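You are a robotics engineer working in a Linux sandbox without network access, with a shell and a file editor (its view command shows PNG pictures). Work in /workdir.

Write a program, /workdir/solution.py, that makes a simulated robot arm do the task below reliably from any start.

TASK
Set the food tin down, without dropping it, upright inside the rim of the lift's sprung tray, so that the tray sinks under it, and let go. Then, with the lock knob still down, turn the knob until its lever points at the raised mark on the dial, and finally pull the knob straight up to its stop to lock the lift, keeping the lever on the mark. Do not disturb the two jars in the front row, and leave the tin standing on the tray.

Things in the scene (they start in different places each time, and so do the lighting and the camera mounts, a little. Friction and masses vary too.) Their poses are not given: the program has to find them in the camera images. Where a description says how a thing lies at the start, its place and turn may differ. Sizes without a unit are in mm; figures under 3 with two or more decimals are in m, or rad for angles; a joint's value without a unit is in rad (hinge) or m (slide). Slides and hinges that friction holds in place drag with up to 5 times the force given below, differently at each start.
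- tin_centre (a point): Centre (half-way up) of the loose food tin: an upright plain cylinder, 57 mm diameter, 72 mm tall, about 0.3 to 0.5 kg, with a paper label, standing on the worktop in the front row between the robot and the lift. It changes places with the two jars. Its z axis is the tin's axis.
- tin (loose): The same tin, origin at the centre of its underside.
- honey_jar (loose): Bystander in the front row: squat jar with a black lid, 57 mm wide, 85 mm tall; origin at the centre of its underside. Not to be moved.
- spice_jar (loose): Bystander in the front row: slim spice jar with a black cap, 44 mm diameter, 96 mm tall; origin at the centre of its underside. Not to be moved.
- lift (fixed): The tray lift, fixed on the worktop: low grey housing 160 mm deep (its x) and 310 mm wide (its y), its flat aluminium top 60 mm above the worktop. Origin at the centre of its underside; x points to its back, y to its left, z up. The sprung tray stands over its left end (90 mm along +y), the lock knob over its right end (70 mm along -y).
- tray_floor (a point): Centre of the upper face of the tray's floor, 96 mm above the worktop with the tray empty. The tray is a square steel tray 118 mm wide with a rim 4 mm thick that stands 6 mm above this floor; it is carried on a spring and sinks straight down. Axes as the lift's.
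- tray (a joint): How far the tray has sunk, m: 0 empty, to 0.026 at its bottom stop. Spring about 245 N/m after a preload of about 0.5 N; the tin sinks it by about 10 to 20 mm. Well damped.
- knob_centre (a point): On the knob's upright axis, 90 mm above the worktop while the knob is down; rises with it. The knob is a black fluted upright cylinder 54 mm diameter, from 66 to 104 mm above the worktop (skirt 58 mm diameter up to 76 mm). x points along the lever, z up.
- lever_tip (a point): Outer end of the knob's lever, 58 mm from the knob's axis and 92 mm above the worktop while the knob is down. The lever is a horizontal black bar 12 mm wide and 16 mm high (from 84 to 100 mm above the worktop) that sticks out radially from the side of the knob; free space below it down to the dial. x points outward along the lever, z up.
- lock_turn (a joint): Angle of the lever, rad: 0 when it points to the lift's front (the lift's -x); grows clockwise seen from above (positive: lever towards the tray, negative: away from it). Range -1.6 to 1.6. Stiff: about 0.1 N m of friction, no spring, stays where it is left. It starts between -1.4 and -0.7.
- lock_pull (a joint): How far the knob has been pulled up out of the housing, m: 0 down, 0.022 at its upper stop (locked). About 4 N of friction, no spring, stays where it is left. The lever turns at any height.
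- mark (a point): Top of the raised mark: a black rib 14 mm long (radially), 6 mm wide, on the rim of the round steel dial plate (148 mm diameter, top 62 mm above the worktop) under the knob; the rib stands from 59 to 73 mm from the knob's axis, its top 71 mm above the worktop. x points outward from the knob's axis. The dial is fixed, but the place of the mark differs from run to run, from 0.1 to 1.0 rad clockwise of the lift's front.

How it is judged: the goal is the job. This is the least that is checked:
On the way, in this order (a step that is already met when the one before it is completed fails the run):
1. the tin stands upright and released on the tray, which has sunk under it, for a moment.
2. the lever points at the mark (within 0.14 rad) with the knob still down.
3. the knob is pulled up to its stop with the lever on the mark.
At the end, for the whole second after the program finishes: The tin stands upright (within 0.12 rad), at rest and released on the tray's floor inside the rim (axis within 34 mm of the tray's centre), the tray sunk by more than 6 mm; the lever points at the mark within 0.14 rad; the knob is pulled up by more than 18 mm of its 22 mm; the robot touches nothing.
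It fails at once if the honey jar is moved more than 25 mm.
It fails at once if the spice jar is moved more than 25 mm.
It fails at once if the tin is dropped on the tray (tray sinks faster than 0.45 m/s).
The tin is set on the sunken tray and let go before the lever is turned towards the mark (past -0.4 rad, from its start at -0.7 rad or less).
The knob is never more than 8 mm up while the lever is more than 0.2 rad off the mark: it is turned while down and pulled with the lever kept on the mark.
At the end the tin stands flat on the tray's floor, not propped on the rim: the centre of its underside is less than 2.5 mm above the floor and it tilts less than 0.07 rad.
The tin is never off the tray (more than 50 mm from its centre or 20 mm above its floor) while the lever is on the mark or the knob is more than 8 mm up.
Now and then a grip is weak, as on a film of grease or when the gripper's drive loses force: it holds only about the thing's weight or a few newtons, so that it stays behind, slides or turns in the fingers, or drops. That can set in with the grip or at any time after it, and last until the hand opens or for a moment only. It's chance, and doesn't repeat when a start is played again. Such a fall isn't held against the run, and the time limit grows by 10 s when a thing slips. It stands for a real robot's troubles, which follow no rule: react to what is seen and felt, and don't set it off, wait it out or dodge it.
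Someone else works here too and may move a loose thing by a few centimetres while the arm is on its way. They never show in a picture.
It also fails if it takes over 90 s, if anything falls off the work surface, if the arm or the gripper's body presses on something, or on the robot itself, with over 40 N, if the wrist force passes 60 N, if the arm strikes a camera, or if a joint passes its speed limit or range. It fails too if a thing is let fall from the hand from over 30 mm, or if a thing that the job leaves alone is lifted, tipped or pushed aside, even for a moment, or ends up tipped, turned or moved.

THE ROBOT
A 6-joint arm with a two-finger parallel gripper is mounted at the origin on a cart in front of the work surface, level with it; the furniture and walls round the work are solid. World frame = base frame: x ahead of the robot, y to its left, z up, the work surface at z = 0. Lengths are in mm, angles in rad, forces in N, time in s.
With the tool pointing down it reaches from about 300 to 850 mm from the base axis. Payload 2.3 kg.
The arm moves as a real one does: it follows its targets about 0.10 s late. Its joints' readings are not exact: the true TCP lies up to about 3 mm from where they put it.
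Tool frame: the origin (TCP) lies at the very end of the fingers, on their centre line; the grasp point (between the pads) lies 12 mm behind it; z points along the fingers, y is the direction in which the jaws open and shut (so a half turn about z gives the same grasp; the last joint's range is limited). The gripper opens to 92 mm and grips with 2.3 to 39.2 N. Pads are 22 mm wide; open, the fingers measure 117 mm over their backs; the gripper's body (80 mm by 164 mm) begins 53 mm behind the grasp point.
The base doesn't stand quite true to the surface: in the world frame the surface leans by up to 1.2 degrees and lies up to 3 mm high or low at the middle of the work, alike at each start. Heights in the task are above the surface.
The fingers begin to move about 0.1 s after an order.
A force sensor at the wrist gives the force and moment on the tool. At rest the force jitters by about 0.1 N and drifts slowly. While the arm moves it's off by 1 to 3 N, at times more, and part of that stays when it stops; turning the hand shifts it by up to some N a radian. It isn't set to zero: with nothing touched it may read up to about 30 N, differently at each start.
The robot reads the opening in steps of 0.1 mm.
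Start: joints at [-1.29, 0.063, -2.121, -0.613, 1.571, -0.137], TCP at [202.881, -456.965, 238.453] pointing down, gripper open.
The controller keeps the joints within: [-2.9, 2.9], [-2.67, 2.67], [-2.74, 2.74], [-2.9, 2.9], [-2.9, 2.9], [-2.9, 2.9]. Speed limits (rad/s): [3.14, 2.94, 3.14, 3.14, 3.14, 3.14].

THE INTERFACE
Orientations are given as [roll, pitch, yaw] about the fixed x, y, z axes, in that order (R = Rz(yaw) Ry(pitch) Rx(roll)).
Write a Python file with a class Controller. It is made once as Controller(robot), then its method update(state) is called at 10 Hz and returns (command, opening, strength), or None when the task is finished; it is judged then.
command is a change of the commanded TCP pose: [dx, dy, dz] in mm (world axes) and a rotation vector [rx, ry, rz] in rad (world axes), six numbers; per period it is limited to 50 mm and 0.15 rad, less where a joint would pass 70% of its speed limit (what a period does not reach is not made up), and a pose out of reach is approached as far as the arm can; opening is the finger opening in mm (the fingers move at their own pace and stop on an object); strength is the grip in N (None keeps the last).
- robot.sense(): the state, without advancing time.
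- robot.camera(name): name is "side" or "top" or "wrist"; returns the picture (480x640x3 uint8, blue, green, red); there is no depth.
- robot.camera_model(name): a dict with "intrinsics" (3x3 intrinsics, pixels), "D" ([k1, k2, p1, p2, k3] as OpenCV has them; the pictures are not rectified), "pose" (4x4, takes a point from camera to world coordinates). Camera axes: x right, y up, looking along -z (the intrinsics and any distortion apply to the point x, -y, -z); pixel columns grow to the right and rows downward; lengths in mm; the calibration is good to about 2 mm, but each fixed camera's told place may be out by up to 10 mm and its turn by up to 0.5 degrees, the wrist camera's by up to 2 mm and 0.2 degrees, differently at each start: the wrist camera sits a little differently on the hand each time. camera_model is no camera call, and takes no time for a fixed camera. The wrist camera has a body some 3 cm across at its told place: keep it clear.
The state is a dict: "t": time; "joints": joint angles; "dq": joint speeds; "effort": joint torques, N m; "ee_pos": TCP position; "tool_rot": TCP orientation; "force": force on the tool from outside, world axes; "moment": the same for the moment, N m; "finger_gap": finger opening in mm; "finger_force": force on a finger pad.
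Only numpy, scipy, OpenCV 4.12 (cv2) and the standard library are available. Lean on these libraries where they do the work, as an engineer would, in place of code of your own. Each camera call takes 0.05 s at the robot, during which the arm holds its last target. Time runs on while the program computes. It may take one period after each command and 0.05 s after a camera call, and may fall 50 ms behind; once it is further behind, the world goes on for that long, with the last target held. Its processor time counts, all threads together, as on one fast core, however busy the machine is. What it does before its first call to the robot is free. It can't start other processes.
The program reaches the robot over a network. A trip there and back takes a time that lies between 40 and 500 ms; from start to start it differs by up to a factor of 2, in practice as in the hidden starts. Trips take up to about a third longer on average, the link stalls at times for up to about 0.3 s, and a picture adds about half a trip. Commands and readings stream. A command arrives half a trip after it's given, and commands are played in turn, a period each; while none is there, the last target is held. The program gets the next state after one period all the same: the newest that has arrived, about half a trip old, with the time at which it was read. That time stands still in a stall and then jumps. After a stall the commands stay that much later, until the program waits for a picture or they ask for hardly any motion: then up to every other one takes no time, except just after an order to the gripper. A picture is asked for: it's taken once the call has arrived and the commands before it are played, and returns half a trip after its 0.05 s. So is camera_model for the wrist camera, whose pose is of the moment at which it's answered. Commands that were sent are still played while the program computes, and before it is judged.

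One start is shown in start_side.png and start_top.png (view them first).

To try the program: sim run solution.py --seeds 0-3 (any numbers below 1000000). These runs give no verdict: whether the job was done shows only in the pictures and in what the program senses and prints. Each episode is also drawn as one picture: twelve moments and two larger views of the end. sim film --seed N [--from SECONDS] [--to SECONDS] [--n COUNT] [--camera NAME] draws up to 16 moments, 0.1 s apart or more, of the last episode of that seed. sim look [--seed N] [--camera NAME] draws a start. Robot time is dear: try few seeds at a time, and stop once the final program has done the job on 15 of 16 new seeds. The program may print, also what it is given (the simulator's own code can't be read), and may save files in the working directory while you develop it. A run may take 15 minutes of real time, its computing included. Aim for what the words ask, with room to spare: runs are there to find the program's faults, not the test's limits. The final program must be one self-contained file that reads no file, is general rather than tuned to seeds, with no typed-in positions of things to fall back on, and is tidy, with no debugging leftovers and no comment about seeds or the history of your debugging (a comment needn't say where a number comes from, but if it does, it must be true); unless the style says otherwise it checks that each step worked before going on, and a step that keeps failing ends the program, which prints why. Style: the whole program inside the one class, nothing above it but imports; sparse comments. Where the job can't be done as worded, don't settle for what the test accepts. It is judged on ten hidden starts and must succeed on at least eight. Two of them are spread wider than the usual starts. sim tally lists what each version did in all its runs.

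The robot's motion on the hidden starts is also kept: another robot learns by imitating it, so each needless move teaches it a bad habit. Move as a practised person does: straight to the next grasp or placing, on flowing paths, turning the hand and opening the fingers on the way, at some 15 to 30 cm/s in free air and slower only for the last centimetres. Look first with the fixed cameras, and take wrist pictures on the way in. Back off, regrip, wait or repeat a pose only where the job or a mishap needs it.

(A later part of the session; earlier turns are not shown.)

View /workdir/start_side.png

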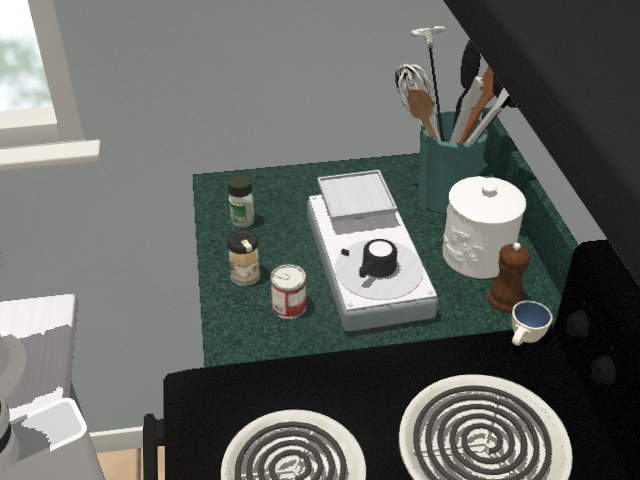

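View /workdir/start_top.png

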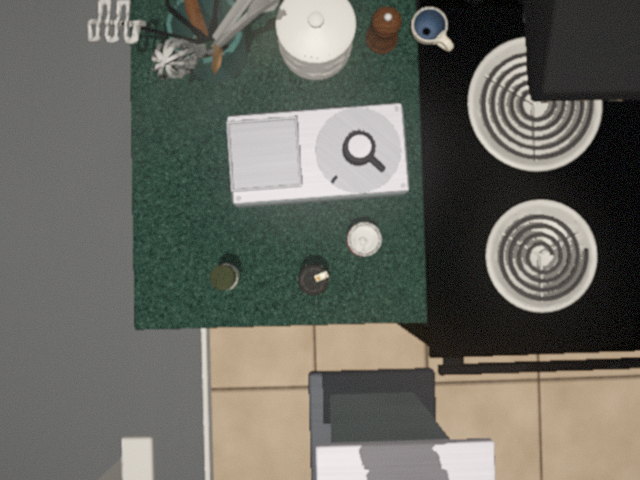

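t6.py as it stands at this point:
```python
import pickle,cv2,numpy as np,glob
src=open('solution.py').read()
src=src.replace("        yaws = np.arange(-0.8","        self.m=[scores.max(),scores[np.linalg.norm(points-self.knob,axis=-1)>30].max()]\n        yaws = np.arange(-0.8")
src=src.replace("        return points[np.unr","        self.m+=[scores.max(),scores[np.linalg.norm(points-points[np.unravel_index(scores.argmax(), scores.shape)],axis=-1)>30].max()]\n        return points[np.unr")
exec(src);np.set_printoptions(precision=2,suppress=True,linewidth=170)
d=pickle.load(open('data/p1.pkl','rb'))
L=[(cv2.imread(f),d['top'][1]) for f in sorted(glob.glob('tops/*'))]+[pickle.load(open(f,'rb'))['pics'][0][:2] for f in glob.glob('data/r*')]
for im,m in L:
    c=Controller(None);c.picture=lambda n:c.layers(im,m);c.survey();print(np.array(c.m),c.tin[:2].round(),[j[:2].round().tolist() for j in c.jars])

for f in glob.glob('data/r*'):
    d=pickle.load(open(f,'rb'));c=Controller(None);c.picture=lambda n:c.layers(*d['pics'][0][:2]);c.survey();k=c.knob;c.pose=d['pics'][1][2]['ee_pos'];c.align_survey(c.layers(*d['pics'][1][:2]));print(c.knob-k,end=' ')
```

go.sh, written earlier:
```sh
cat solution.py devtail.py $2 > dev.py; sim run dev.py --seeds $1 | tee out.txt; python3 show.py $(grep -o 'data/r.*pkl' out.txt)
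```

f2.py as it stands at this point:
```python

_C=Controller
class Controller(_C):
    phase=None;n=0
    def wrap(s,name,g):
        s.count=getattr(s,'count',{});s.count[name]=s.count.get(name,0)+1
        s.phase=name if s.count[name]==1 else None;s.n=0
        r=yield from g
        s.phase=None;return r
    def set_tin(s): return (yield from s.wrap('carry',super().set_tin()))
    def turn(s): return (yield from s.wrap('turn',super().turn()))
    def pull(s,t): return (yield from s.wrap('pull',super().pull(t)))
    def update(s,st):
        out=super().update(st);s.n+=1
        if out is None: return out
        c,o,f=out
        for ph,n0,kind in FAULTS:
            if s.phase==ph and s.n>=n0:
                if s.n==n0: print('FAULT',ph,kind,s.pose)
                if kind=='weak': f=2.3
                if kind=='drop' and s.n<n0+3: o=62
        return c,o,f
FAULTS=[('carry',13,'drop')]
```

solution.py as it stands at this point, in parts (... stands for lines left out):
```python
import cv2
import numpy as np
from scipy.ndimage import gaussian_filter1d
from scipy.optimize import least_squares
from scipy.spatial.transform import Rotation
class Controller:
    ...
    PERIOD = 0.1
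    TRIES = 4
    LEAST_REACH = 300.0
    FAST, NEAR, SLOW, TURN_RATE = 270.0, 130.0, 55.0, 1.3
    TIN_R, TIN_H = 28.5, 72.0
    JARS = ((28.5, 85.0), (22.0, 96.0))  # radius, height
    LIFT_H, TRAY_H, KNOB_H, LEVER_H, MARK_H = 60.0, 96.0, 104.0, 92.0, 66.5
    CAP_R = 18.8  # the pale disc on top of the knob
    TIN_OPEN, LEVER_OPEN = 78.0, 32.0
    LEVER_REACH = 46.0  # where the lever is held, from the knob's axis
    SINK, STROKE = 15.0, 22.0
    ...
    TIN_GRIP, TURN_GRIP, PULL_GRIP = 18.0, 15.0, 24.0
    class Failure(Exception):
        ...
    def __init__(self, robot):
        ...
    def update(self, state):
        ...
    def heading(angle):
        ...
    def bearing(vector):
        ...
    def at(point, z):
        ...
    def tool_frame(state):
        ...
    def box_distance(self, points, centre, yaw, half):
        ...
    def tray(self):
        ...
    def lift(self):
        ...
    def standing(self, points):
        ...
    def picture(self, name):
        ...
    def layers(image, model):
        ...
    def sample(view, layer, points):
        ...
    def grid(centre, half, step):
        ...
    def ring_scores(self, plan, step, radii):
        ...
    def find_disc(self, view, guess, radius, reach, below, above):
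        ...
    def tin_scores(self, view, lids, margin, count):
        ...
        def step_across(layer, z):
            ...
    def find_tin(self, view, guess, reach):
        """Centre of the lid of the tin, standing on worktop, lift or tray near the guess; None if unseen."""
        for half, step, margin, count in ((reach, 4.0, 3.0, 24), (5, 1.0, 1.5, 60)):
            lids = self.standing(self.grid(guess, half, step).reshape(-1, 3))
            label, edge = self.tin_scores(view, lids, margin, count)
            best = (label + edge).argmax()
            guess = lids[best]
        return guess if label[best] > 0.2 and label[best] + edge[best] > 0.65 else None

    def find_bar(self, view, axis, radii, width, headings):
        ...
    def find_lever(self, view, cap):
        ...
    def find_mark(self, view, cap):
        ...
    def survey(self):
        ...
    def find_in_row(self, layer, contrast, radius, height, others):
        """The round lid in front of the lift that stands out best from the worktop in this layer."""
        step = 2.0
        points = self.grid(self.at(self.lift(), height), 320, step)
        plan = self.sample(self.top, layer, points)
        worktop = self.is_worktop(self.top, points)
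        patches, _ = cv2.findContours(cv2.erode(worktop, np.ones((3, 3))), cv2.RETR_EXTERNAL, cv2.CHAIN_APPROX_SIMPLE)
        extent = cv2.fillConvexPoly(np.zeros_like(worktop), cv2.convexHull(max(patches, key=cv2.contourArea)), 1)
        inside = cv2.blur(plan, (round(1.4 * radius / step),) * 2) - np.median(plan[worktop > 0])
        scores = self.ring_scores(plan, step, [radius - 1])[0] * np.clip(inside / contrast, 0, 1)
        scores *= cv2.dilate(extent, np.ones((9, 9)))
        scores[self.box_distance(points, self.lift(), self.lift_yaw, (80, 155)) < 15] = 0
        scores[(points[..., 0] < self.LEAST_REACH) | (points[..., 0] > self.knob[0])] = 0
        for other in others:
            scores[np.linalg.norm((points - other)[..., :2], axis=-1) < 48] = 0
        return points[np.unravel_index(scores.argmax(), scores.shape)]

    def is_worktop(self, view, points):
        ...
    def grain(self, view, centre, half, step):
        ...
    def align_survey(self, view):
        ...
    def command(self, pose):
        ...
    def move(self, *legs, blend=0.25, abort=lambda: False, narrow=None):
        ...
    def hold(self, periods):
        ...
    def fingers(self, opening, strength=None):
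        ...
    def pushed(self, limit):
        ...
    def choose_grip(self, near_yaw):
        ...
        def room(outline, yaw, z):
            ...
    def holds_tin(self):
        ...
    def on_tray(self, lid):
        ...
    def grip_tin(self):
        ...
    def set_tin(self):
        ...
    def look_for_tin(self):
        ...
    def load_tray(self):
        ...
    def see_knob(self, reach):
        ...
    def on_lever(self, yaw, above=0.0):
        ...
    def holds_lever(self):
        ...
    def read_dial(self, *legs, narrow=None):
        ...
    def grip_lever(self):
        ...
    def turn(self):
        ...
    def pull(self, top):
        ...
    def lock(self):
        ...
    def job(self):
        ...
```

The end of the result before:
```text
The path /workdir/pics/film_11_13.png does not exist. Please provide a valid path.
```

```bash
cd /workdir; sed -i 's/cv2.dilate(extent, np.ones((9, 9)))/cv2.dilate(extent, np.ones((19, 19)))/' solution.py; python3 t6.py | cut -c19-110 | awk '{print $1,$2,$5,$6}' | sort | head -8;python3 t6.py | cut -c19-110 | awk '{print $5,$6}' | sort -k2 -r| head -4
sed -i 's/o=62/o=66/' fault.py
t(){ (cat fault.py; echo "FAULTS=$2") > f2.py; bash go.sh $1 f2.py | grep -v -e survey -e align -e '^    mark' ; cp m.png m_$1.png; }
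t 21 "[('carry',20,'drop')]"; t 22 "[('carry',13,'drop')]"
```

```text
0.51 0.15 0.53 0.31]
0.68 0.11 0.35 0.31]
0.68 0.11 0.45 0.31]
0.69 0.1 0.48 0.3
0.69 0.11 0.47 0.31]
0.7 0.11 0.46 0.28]
0.7 0.13 0.44 0.27]
0.7 0.16 0.57 0.29]
0.54 0.34]
0.62 0.33]
0.59 0.33]
0.59 0.33]
seed 21: ran (11.28 s, 0.31 s of it while the program computed)
  peaks (forces smoothed over 0.04 s; joint_speed as a share of its limit): {'wrist_N': 7.79, 'joint_speed': 0.32}
  printed:
    t=3.0 TIN 64 [441.69 -24.86  72.  ] [ -7. -10.   0.] 0 tcp [448.   -15.24 142.45] [-7.21  6.62 -0.69]
    t=3.0 disc 28.5 [441.85 -25.26  73.46] [ 0.16 -0.4   1.46] 0.0 tcp [448.   -15.24 142.45] gap 78.0 [-7.21  6.62 -0.69]
    FAULT carry drop [523.96 225.58 163.49   0.03]
    The tin is not on the tray yet; looking for it
    t=8.8 TIN 80 None None 0 tcp [523.98 220.62 202.45] [-8.04  6.55 -1.21]
    t=9.8 TIN 180 None None 0 tcp [523.59 220.51 302.18] [-7.83  6.57 -1.29]
    Giving up: the tin is not to be seen standing anywhere near
    data/r18351_797.pkl
seed 21 drawn, picture: /workdir/pics/film_20_21.png
1 run
seed 22: ran (15.99 s, 0.43 s of it while the program computed)
  peaks (forces smoothed over 0.04 s; joint_speed as a share of its limit): {'wrist_N': 5.51, 'joint_speed': 0.34}
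  printed:
    t=3.4 TIN 64 [414.11 114.7   72.  ] [3. 3. 0.] 0 tcp [410.1  110.91 142.2 ] [ -2.95 -10.74 -18.35]
    t=3.4 disc 28.5 [414.09 114.25  72.54] [-0.02 -0.45  0.54] 0.0 tcp [410.1  110.91 142.2 ] gap 78.0 [ -2.95 -10.74 -18.35]
    FAULT carry drop [521.29 148.16 160.23  -0.28]
    The tin is not on the tray yet; looking for it
    t=9.4 TIN 80 None None 0 tcp [551.17 156.9  202.15] [ -2.16 -11.44 -17.67]
    t=10.6 TIN 180 [425.6  249.84  72.54] [-125.   93.  -81.] 0 tcp [550.34 156.31 300.01] [ -2.52 -11.44 -17.94]
    t=12.3 TIN 64 None None 0 tcp [425.58 248.94 142.88] [ -2.78 -11.36 -17.96]
    The tin is not on the tray yet; looking for it
    t=13.3 TIN 80 None None 0 tcp [426.19 249.56 202.18] [ -3.25 -10.97 -17.99]
    t=14.5 TIN 180 None None 0 tcp [425.74 249.37 301.31] [ -2.97 -11.11 -18.11]
    Giving up: the tin is not to be seen standing anywhere near
    data/r18361_24.pkl
seed 22 drawn, picture: /workdir/pics/film_21_22.png
1 run
```

View /workdir/m_21.png

View /workdir/m_22.png

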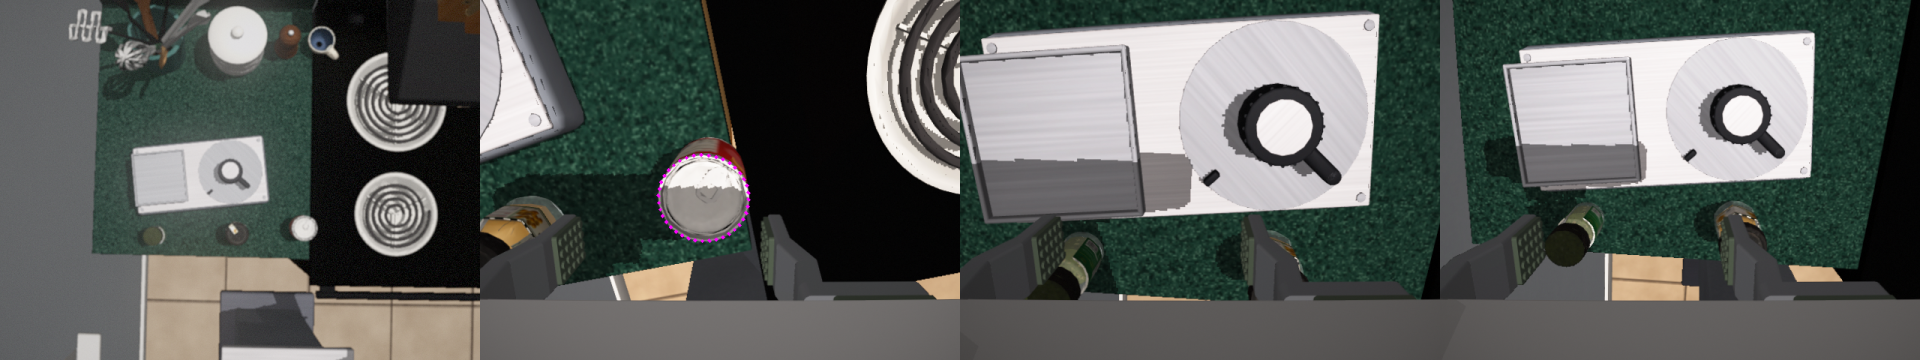

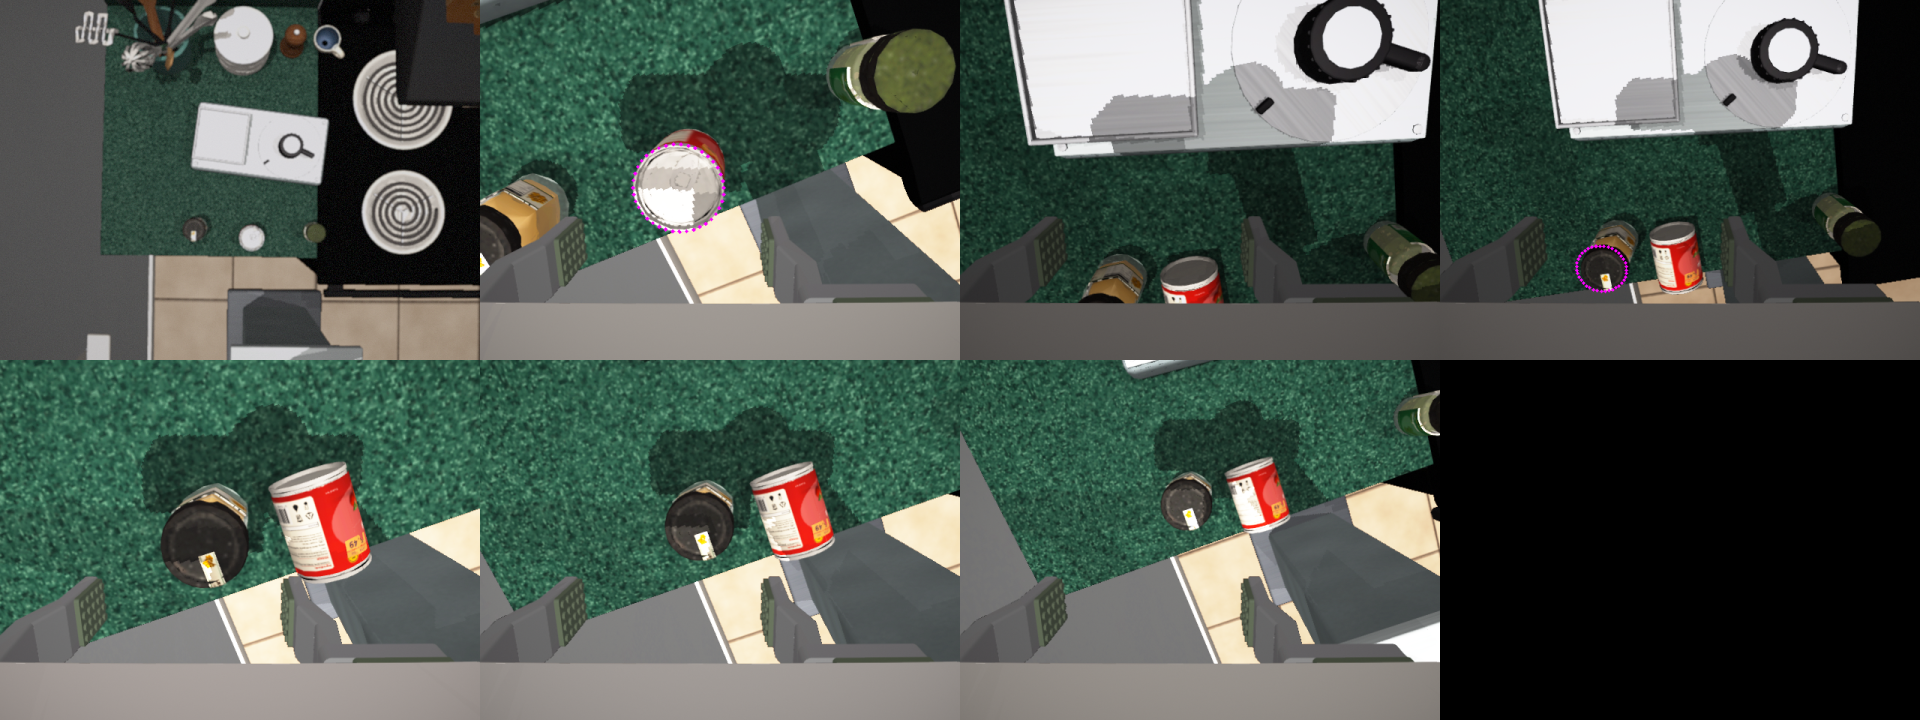

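```bash
cd /workdir; python3 - <<'E'
s=open('solution.py').read()
a="""            best = (label + edge).argmax()
"""
assert a in s
s=s.replace(a,"""            for jar in self.jars:
                label[np.linalg.norm((lids - jar)[:, :2], axis=1) < 35] = -1
"""+a)
s=s.replace("""        patches, _ = cv2.findContours(cv2.erode(worktop, np.ones((3, 3))), cv2.RETR_EXTERNAL, cv2.CHAIN_APPROX_SIMPLE)
""","""        patches, _ = cv2.findContours(cv2.erode(worktop, None), cv2.RETR_EXTERNAL, cv2.CHAIN_APPROX_SIMPLE)
""")
open('solution.py','w').write(s)
E
sim run solution.py --seeds 100-107
```

```text
seed 100: ran (18.51 s, 0.22 s of it while the program computed)
  peaks (forces smoothed over 0.04 s; joint_speed as a share of its limit): {'wrist_N': 22.91, 'joint_speed': 0.44}
  printed:
    Locked: lever -0.00 rad off the mark, knob 22.1 mm up
seed 101: ran (18.75 s, 0.2 s of it while the program computed)
  peaks (forces smoothed over 0.04 s; joint_speed as a share of its limit): {'wrist_N': 35.71, 'joint_speed': 0.49}
  printed:
    Locked: lever -0.00 rad off the mark, knob 22.0 mm up
seed 102: ran (19.12 s, 0.23 s of it while the program computed)
  peaks (forces smoothed over 0.04 s; joint_speed as a share of its limit): {'wrist_N': 23.0, 'joint_speed': 0.48}; upsets: ['tin was moved 26 mm at 2.7 s']
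  printed:
    Locked: lever -0.00 rad off the mark, knob 22.1 mm up
seed 103: ran (18.68 s, 0.23 s of it while the program computed)
  peaks (forces smoothed over 0.04 s; joint_speed as a share of its limit): {'wrist_N': 33.54, 'joint_speed': 0.5}; upsets: ['tin was moved 18 mm at 2.9 s']
  printed:
    Locked: lever +0.03 rad off the mark, knob 22.0 mm up
seed 104: ran (18.05 s, 0.19 s of it while the program computed)
  peaks (forces smoothed over 0.04 s; joint_speed as a share of its limit): {'wrist_N': 27.82, 'joint_speed': 0.48}
  printed:
    Locked: lever +0.04 rad off the mark, knob 22.0 mm up
seed 105: ran (18.05 s, 0.16 s of it while the program computed)
  peaks (forces smoothed over 0.04 s; joint_speed as a share of its limit): {'wrist_N': 31.03, 'joint_speed': 0.49}; upsets: ['tin was moved 29 mm at 2.2 s']
  printed:
    Locked: lever +0.01 rad off the mark, knob 22.0 mm up
seed 106: ran (18.49 s, 0.14 s of it while the program computed)
  peaks (forces smoothed over 0.04 s; joint_speed as a share of its limit): {'wrist_N': 38.43, 'joint_speed': 0.42}
  printed:
    Locked: lever +0.02 rad off the mark, knob 22.0 mm up
seed 107: ran (18.42 s, 0.2 s of it while the program computed)
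  peaks (forces smoothed over 0.04 s; joint_speed as a share of its limit): {'wrist_N': 32.38, 'joint_speed': 0.5}
  printed:
    Locked: lever +0.03 rad off the mark, knob 22.0 mm up
seed 100 drawn, picture: /workdir/pics/film_29_100.png
seed 101 drawn, picture: /workdir/pics/film_29_101.png
seed 102 drawn, picture: /workdir/pics/film_29_102.png
seed 103 drawn, picture: /workdir/pics/film_29_103.png
seed 104 drawn, picture: /workdir/pics/film_29_104.png
seed 105 drawn, picture: /workdir/pics/film_29_105.png
seed 106 drawn, picture: /workdir/pics/film_29_106.png
seed 107 drawn, picture: /workdir/pics/film_29_107.png
8 run
```

View /workdir/pics/film_29_106.png

```bash
cd /workdir; sim run solution.py --seeds 108-115; sim tally solution.py; python3 -c "
import cv2,numpy as np,glob
for n,R in (('e1',range(100,108)),('e2',range(108,116))):
    I=[cv2.resize(cv2.imread(glob.glob(f'pics/film_*_{i}.png')[0])[675:],(960,360),interpolation=cv2.INTER_AREA) for i in R]
    cv2.imwrite(n+'.png',np.vstack([np.hstack(I[i:i+2]) for i in range(0,8,2)]))"
```

View /workdir/e1.png

View /workdir/e2.png

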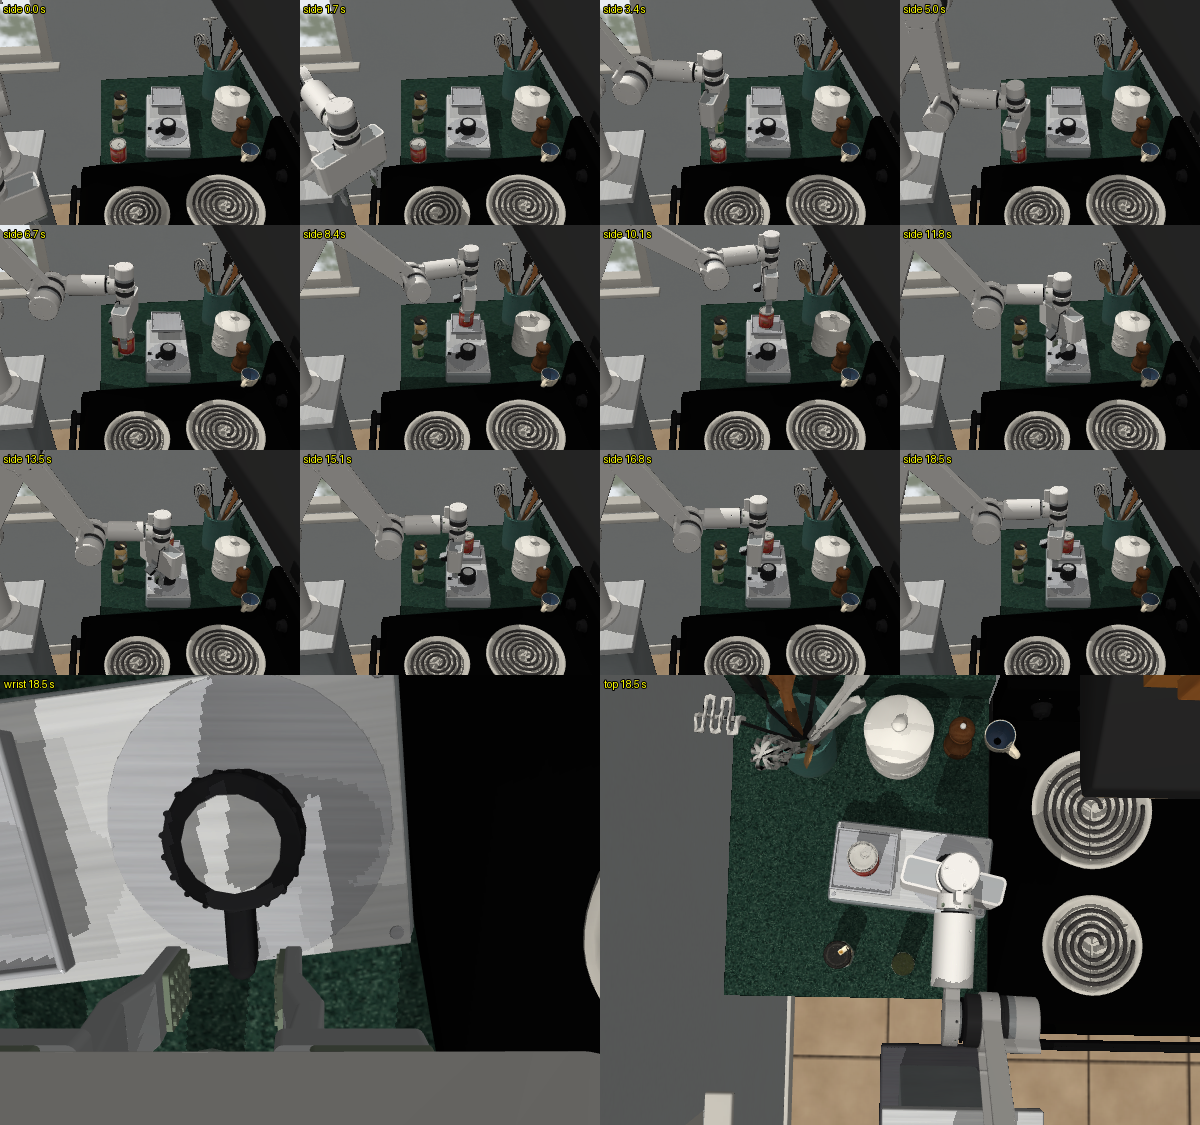

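```text
seed 108: ran (19.13 s, 0.23 s of it while the program computed)
  peaks (forces smoothed over 0.04 s; joint_speed as a share of its limit): {'wrist_N': 33.02, 'joint_speed': 0.49}; upsets: ['tin was moved 27 mm at 2.6 s']
  printed:
    Locked: lever +0.05 rad off the mark, knob 22.0 mm up
seed 109: ran (18.32 s, 0.2 s of it while the program computed)
  peaks (forces smoothed over 0.04 s; joint_speed as a share of its limit): {'wrist_N': 36.01, 'joint_speed': 0.43}
  printed:
    Locked: lever -0.02 rad off the mark, knob 22.1 mm up
seed 110: ran (18.87 s, 0.22 s of it while the program computed)
  peaks (forces smoothed over 0.04 s; joint_speed as a share of its limit): {'wrist_N': 28.33, 'joint_speed': 0.42}
  printed:
    Locked: lever -0.00 rad off the mark, knob 22.0 mm up
seed 111: ran (18.07 s, 0.2 s of it while the program computed)
  peaks (forces smoothed over 0.04 s; joint_speed as a share of its limit): {'wrist_N': 29.11, 'joint_speed': 0.48}
  printed:
    Locked: lever +0.01 rad off the mark, knob 22.0 mm up
seed 112: ran (25.27 s, 0.2 s of it while the program computed)
  peaks (forces smoothed over 0.04 s; joint_speed as a share of its limit): {'wrist_N': 30.6, 'joint_speed': 0.48}
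  printed:
    The tin is not on the tray yet; looking for it
    Locked: lever -0.03 rad off the mark, knob 22.0 mm up
seed 113: ran (19.37 s, 0.23 s of it while the program computed)
  peaks (forces smoothed over 0.04 s; joint_speed as a share of its limit): {'wrist_N': 23.07, 'joint_speed': 0.5}
  printed:
    Locked: lever -0.03 rad off the mark, knob 22.0 mm up
seed 114: ran (18.36 s, 0.22 s of it while the program computed)
  peaks (forces smoothed over 0.04 s; joint_speed as a share of its limit): {'wrist_N': 27.78, 'joint_speed': 0.48}
  printed:
    Locked: lever -0.00 rad off the mark, knob 21.9 mm up
seed 115: ran (19.22 s, 0.23 s of it while the program computed)
  peaks (forces smoothed over 0.04 s; joint_speed as a share of its limit): {'wrist_N': 17.45, 'joint_speed': 0.48}
  printed:
    Locked: lever -0.01 rad off the mark, knob 21.7 mm up
seed 108 drawn, picture: /workdir/pics/film_37_108.png
seed 109 drawn, picture: /workdir/pics/film_37_109.png
seed 110 drawn, picture: /workdir/pics/film_37_110.png
seed 111 drawn, picture: /workdir/pics/film_37_111.png
seed 112 drawn, picture: /workdir/pics/film_37_112.png
seed 113 drawn, picture: /workdir/pics/film_37_113.png
seed 114 drawn, picture: /workdir/pics/film_37_114.png
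seed 115 drawn, picture: /workdir/pics/film_37_115.png
8 run
version 1, probe.py: 2 runs, on seeds 1-2; peak wrist force 0 N, highest fall 0 mm, largest shift of a thing to be left alone 0 mm
version 2, base.py: 3 runs, on seeds 1-3; peak wrist force 1 N, highest fall 0 mm, largest shift of a thing to be left alone 0 mm
version 3, dev.py: 1 runs, on seeds 1; peak wrist force 28 N, highest fall 0 mm, largest shift of a thing to be left alone 0 mm
version 4, dev.py: 4 runs, on seeds 10-13; peak wrist force 92 N, highest fall 0 mm, largest shift of a thing to be left alone 0 mm
version 5, dev.py: 6 runs, on seeds 10,13-17; peak wrist force 42 N, highest fall 0 mm, largest shift of a thing to be left alone 0 mm
version 6, dev.py: 1 runs, on seeds 18; peak wrist force 19 N, highest fall 0 mm, largest shift of a thing to be left alone 0 mm
version 7, dev.py: 1 runs, on seeds 19; peak wrist force 25 N, highest fall 87 mm, largest shift of a thing to be left alone 0 mm
version 8, dev.py: 1 runs, on seeds 20; peak wrist force 24 N, highest fall 103 mm, largest shift of a thing to be left alone 1 mm
version 9, dev.py: 1 runs, on seeds 21; peak wrist force 8 N, highest fall 880 mm, largest shift of a thing to be left alone 0 mm
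version 10, dev.py: 1 runs, on seeds 22; peak wrist force 6 N, highest fall 79 mm, largest shift of a thing to be left alone 0 mm
version 11, solution.py as it stands: 16 runs, on seeds 100-115; peak wrist force 38 N, highest fall 0 mm, largest shift of a thing to be left alone 0 mm
```

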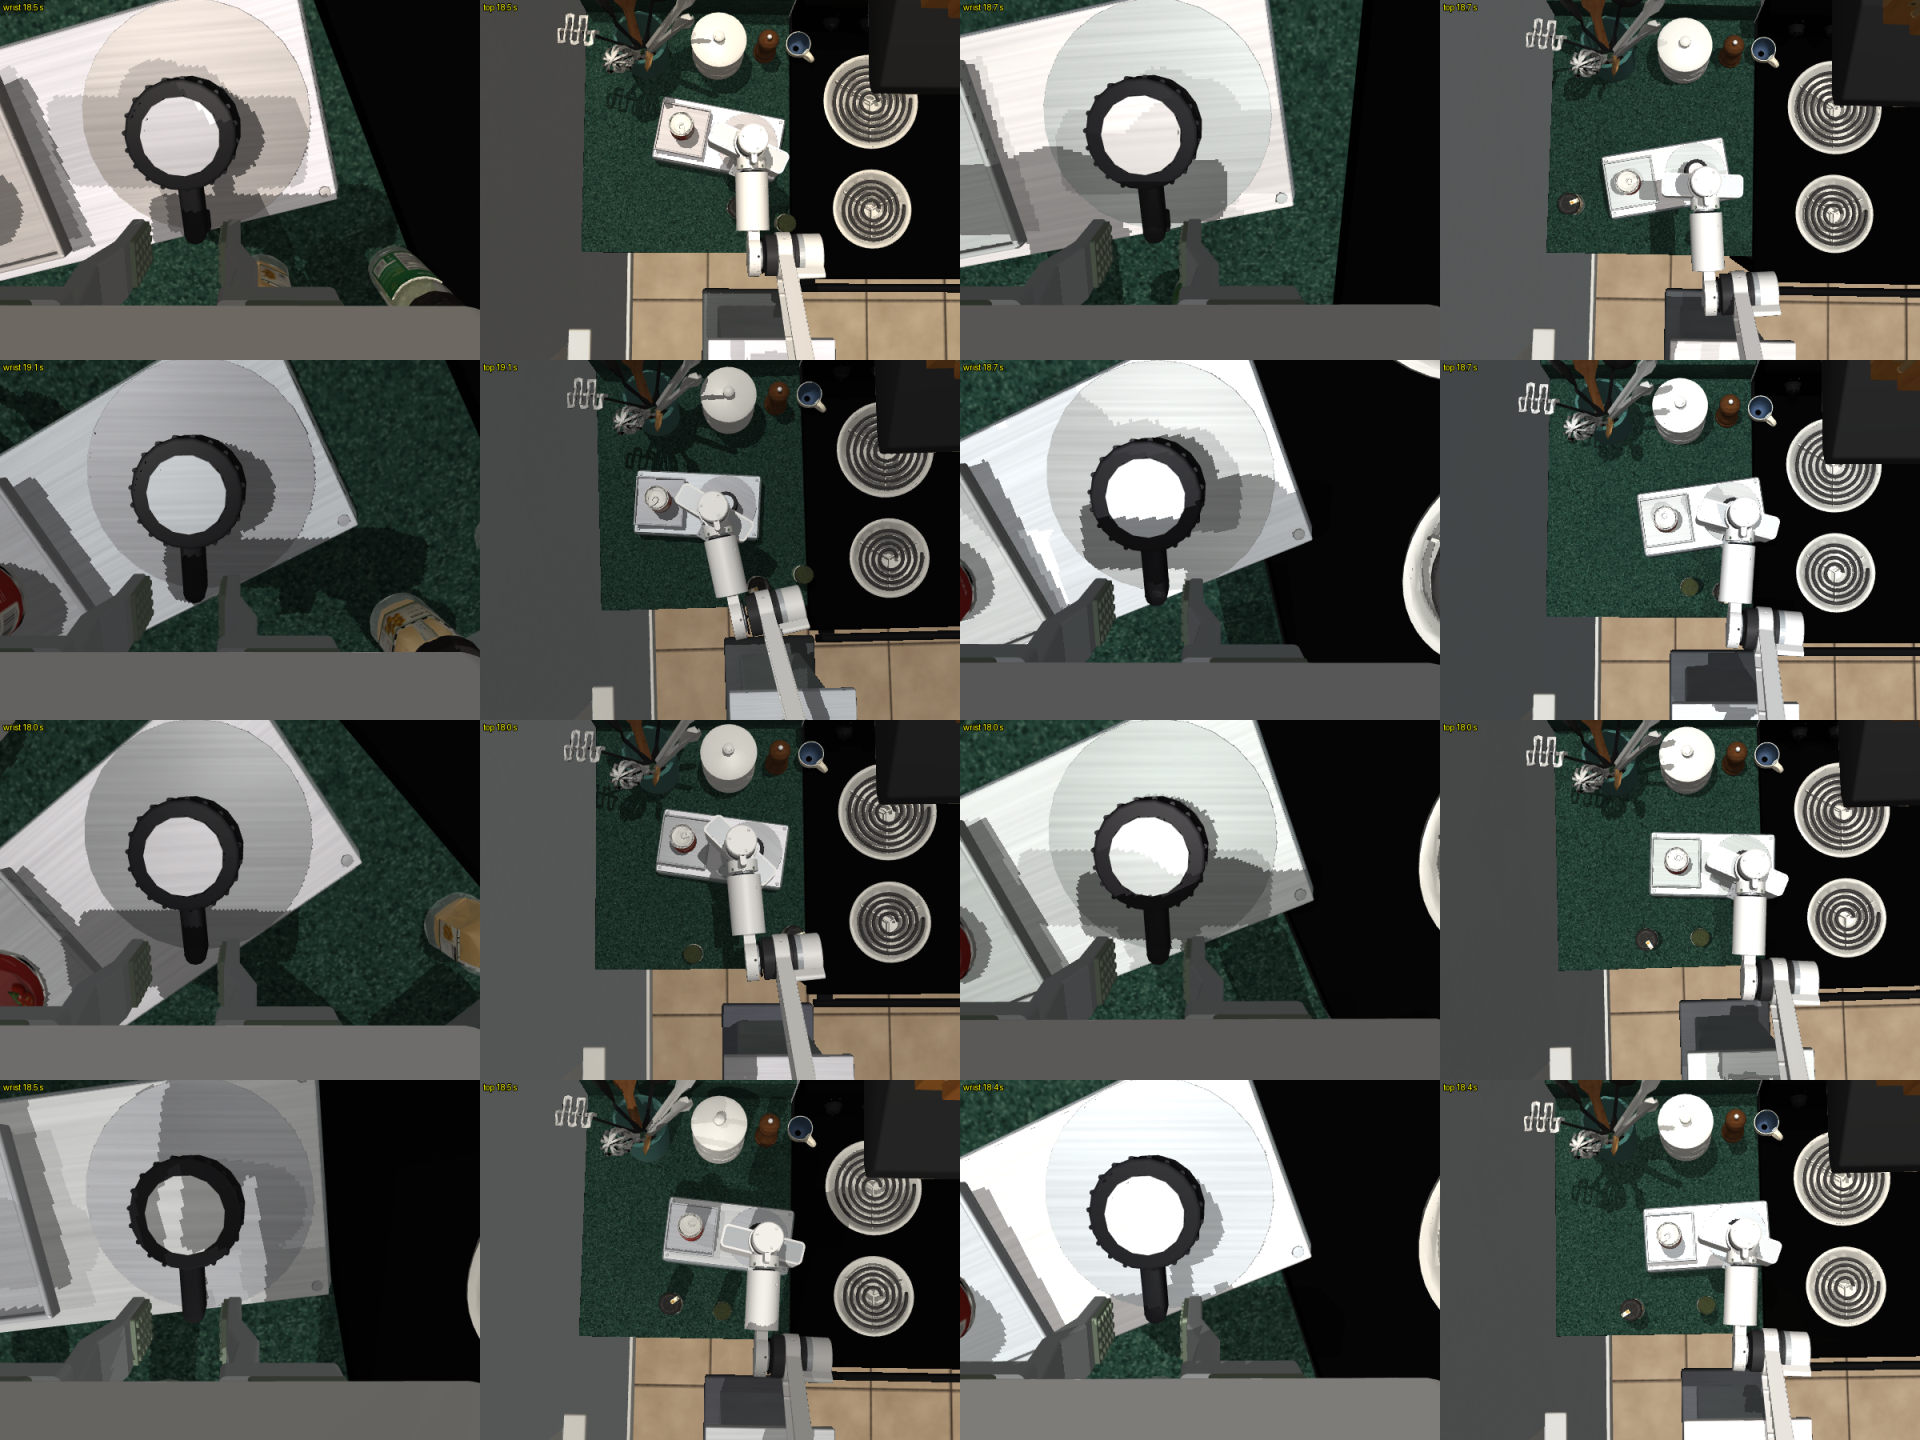

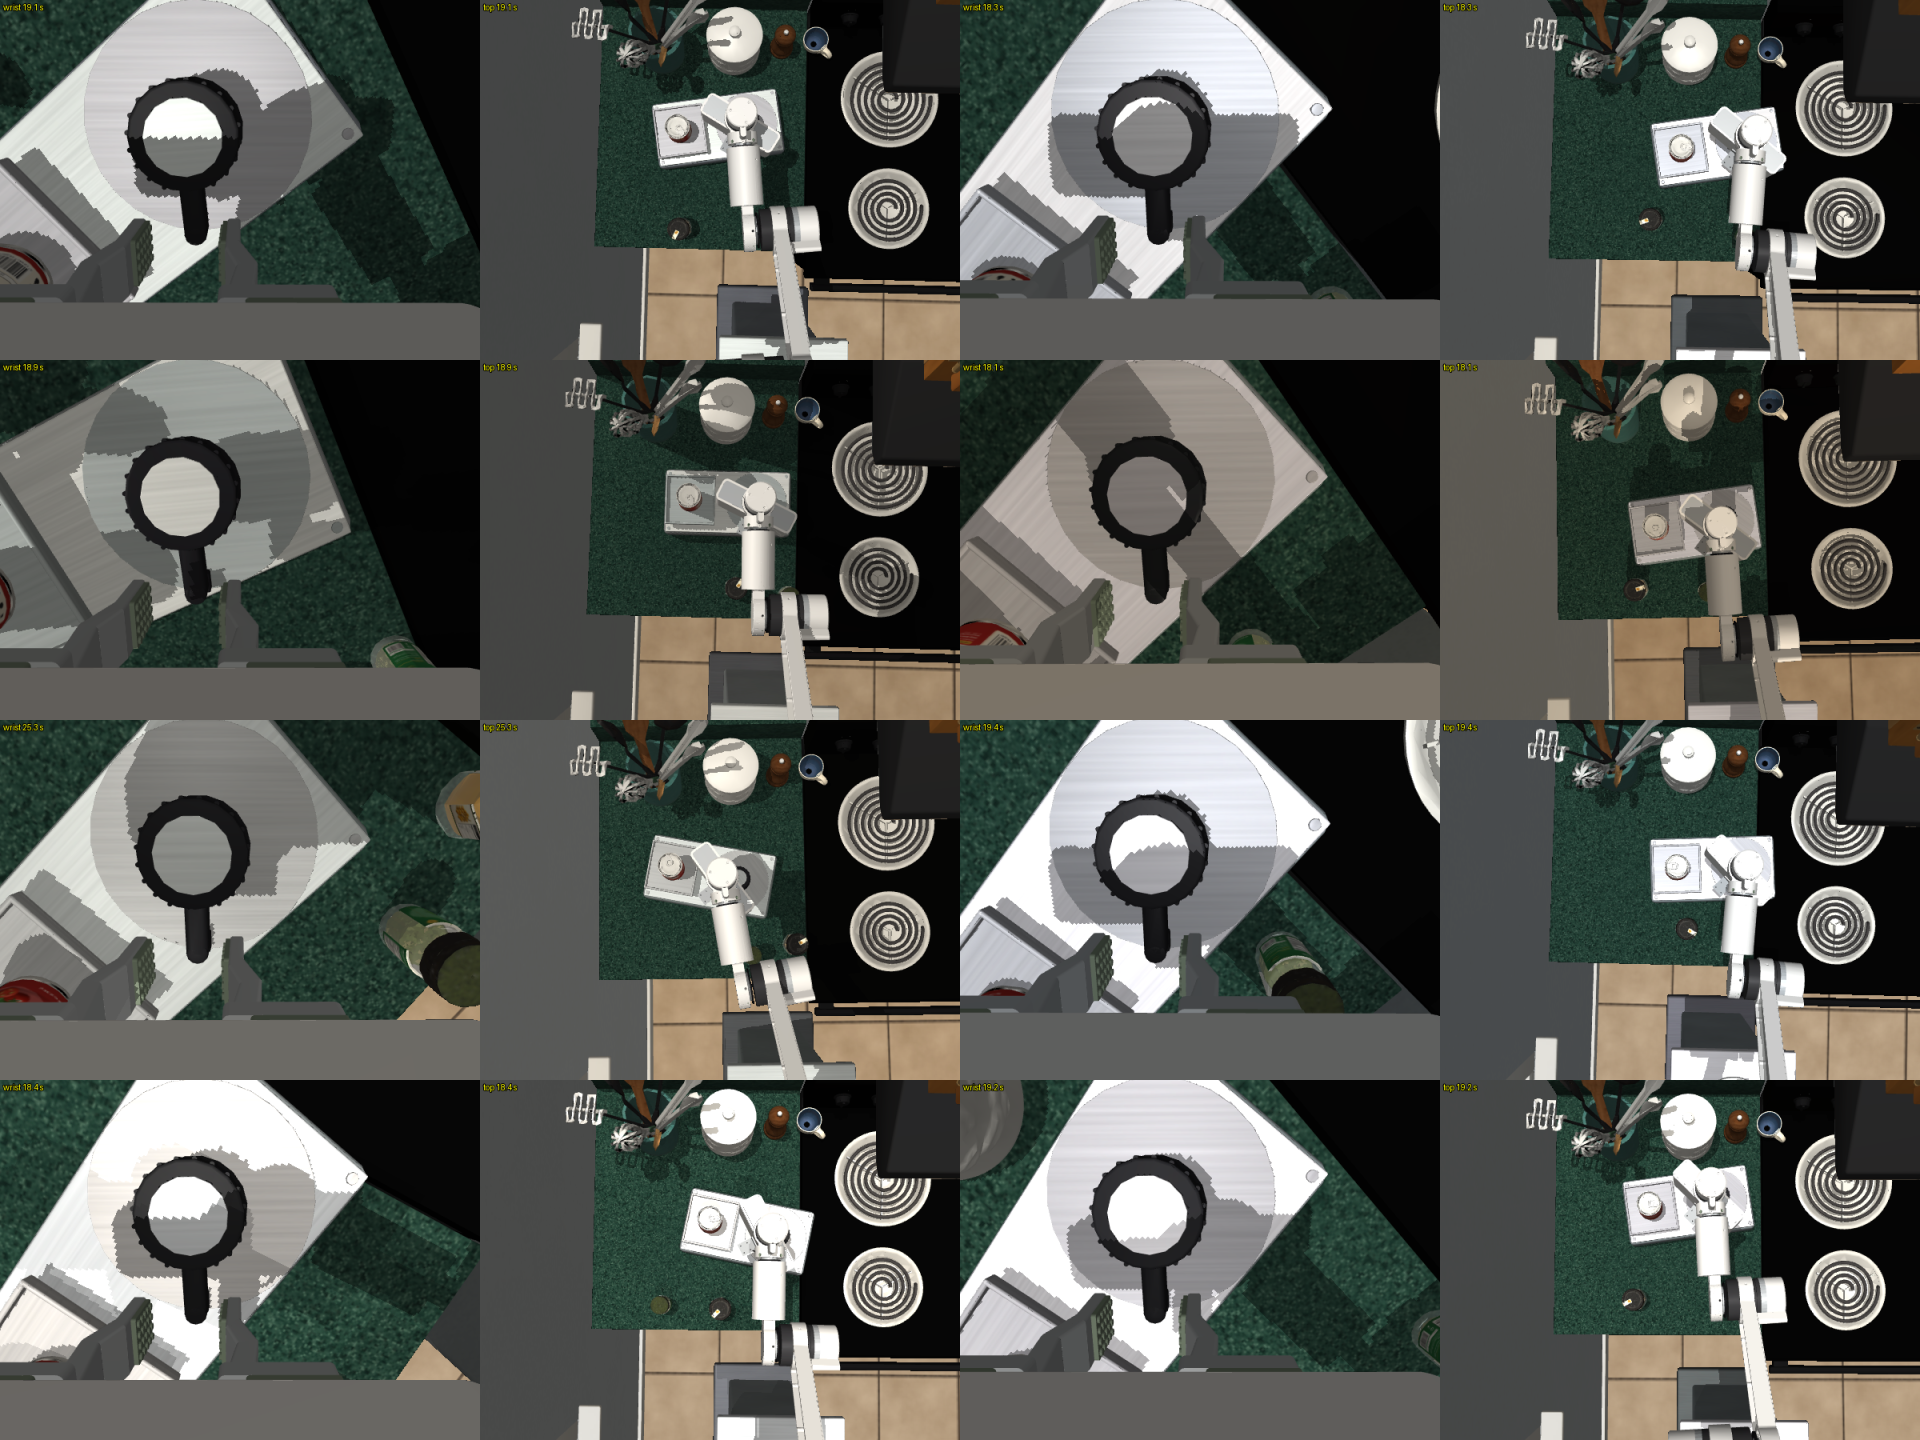

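```bash
cd /workdir; sim film --seed 112 --from 3 --to 12 --n 16 | awk '{print $2}' | xargs -I{} cp {} a.png; sim film --seed 112 --from 3.5 --to 8 --n 16 --camera wrist | awk '{print $2}' | xargs -I{} cp {} b.png
```

View /workdir/a.png

View /workdir/b.png

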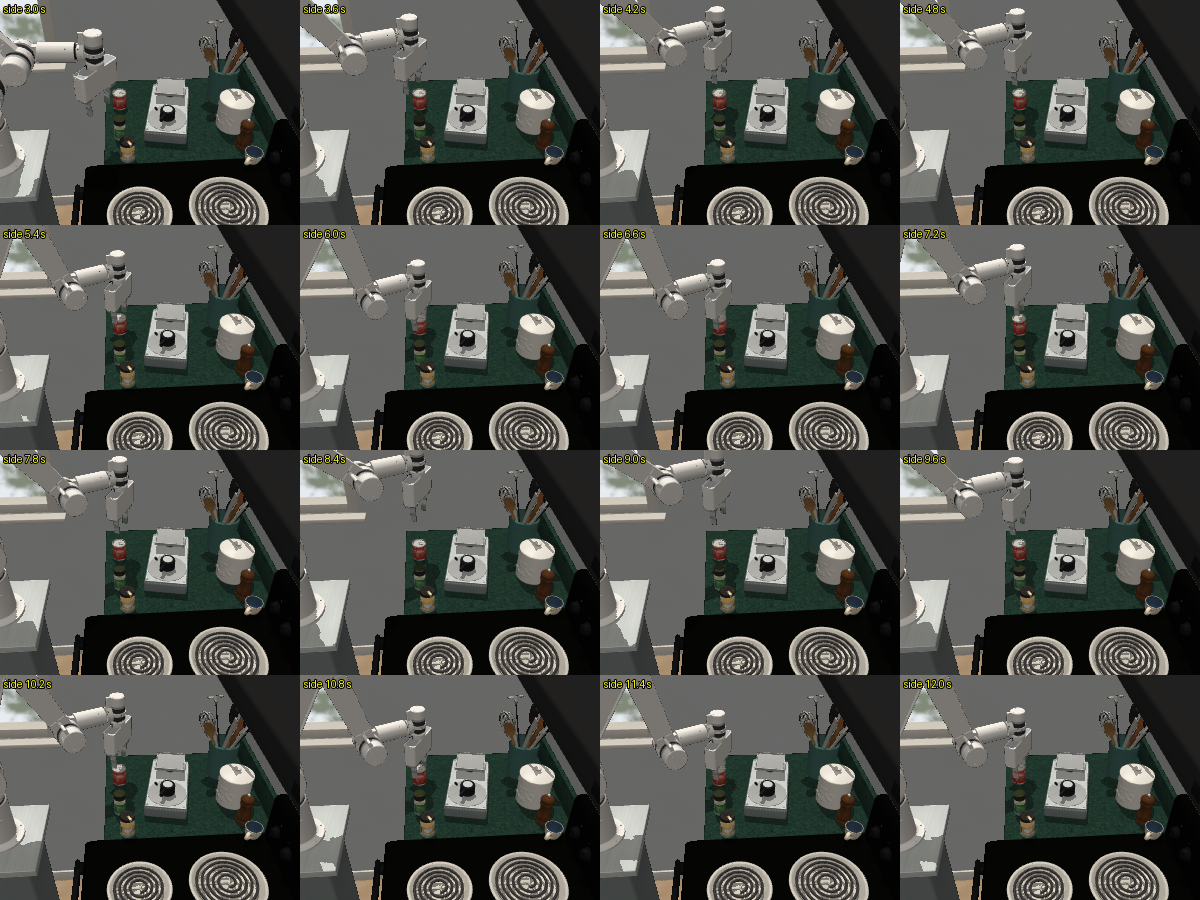

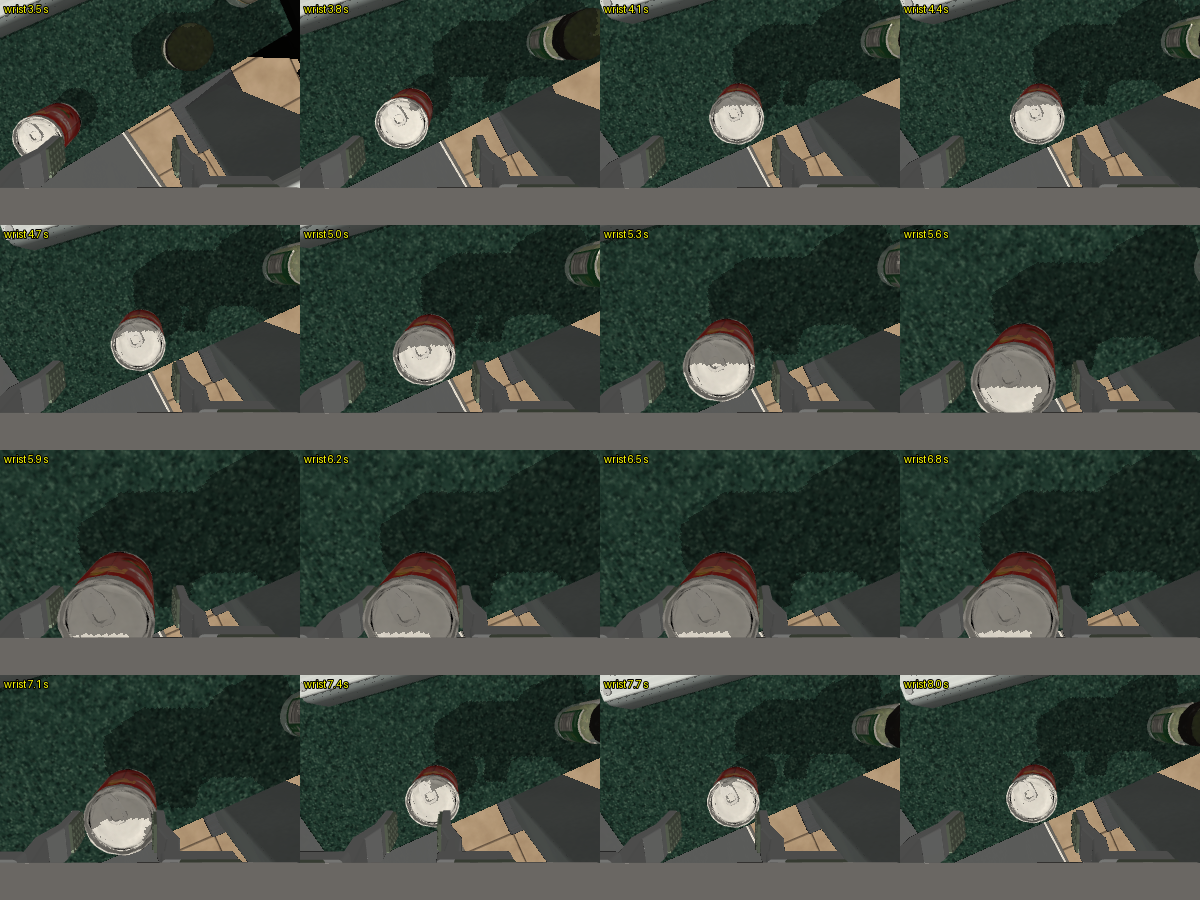

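```bash
cd /workdir; grep -n -i -E "dbg|seed|pickle|open\(|print|#" solution.py; wc -l solution.py; rm -rf dev.py f2.py fault.py devtail.py t?.py base.py probe.py go.sh show.py util.py m*.png a.png b.png e?.png out.txt tops data __pycache__; ls; sim tally solution.py | tail -1
```

```text
20:    JARS = ((28.5, 85.0), (22.0, 96.0))  # radius, height
22:    CAP_R = 18.8  # the pale disc on top of the knob
24:    LEVER_REACH = 46.0  # where the lever is held, from the knob's axis
26:    # Moderate grips, so that the pads slide before the wrist is overloaded.
44:            print("Giving up:", why)
47:    # Geometry
86:    # Vision
276:    # Motion
328:    # The tin
415:            print("The tin is not on the tray yet; looking for it")
421:    # The knob
504:                print(f"Locked: lever {self.lever - self.mark:+.2f} rad off the mark, "
507:            print("The knob has not followed the hand; gripping it again")
519 solution.py
pics
solution.py
start_side.png
start_top.png
version 11, solution.py as it stands: 16 runs, on seeds 100-115; peak wrist force 38 N, highest fall 0 mm, largest shift of a thing to be left alone 0 mm
```

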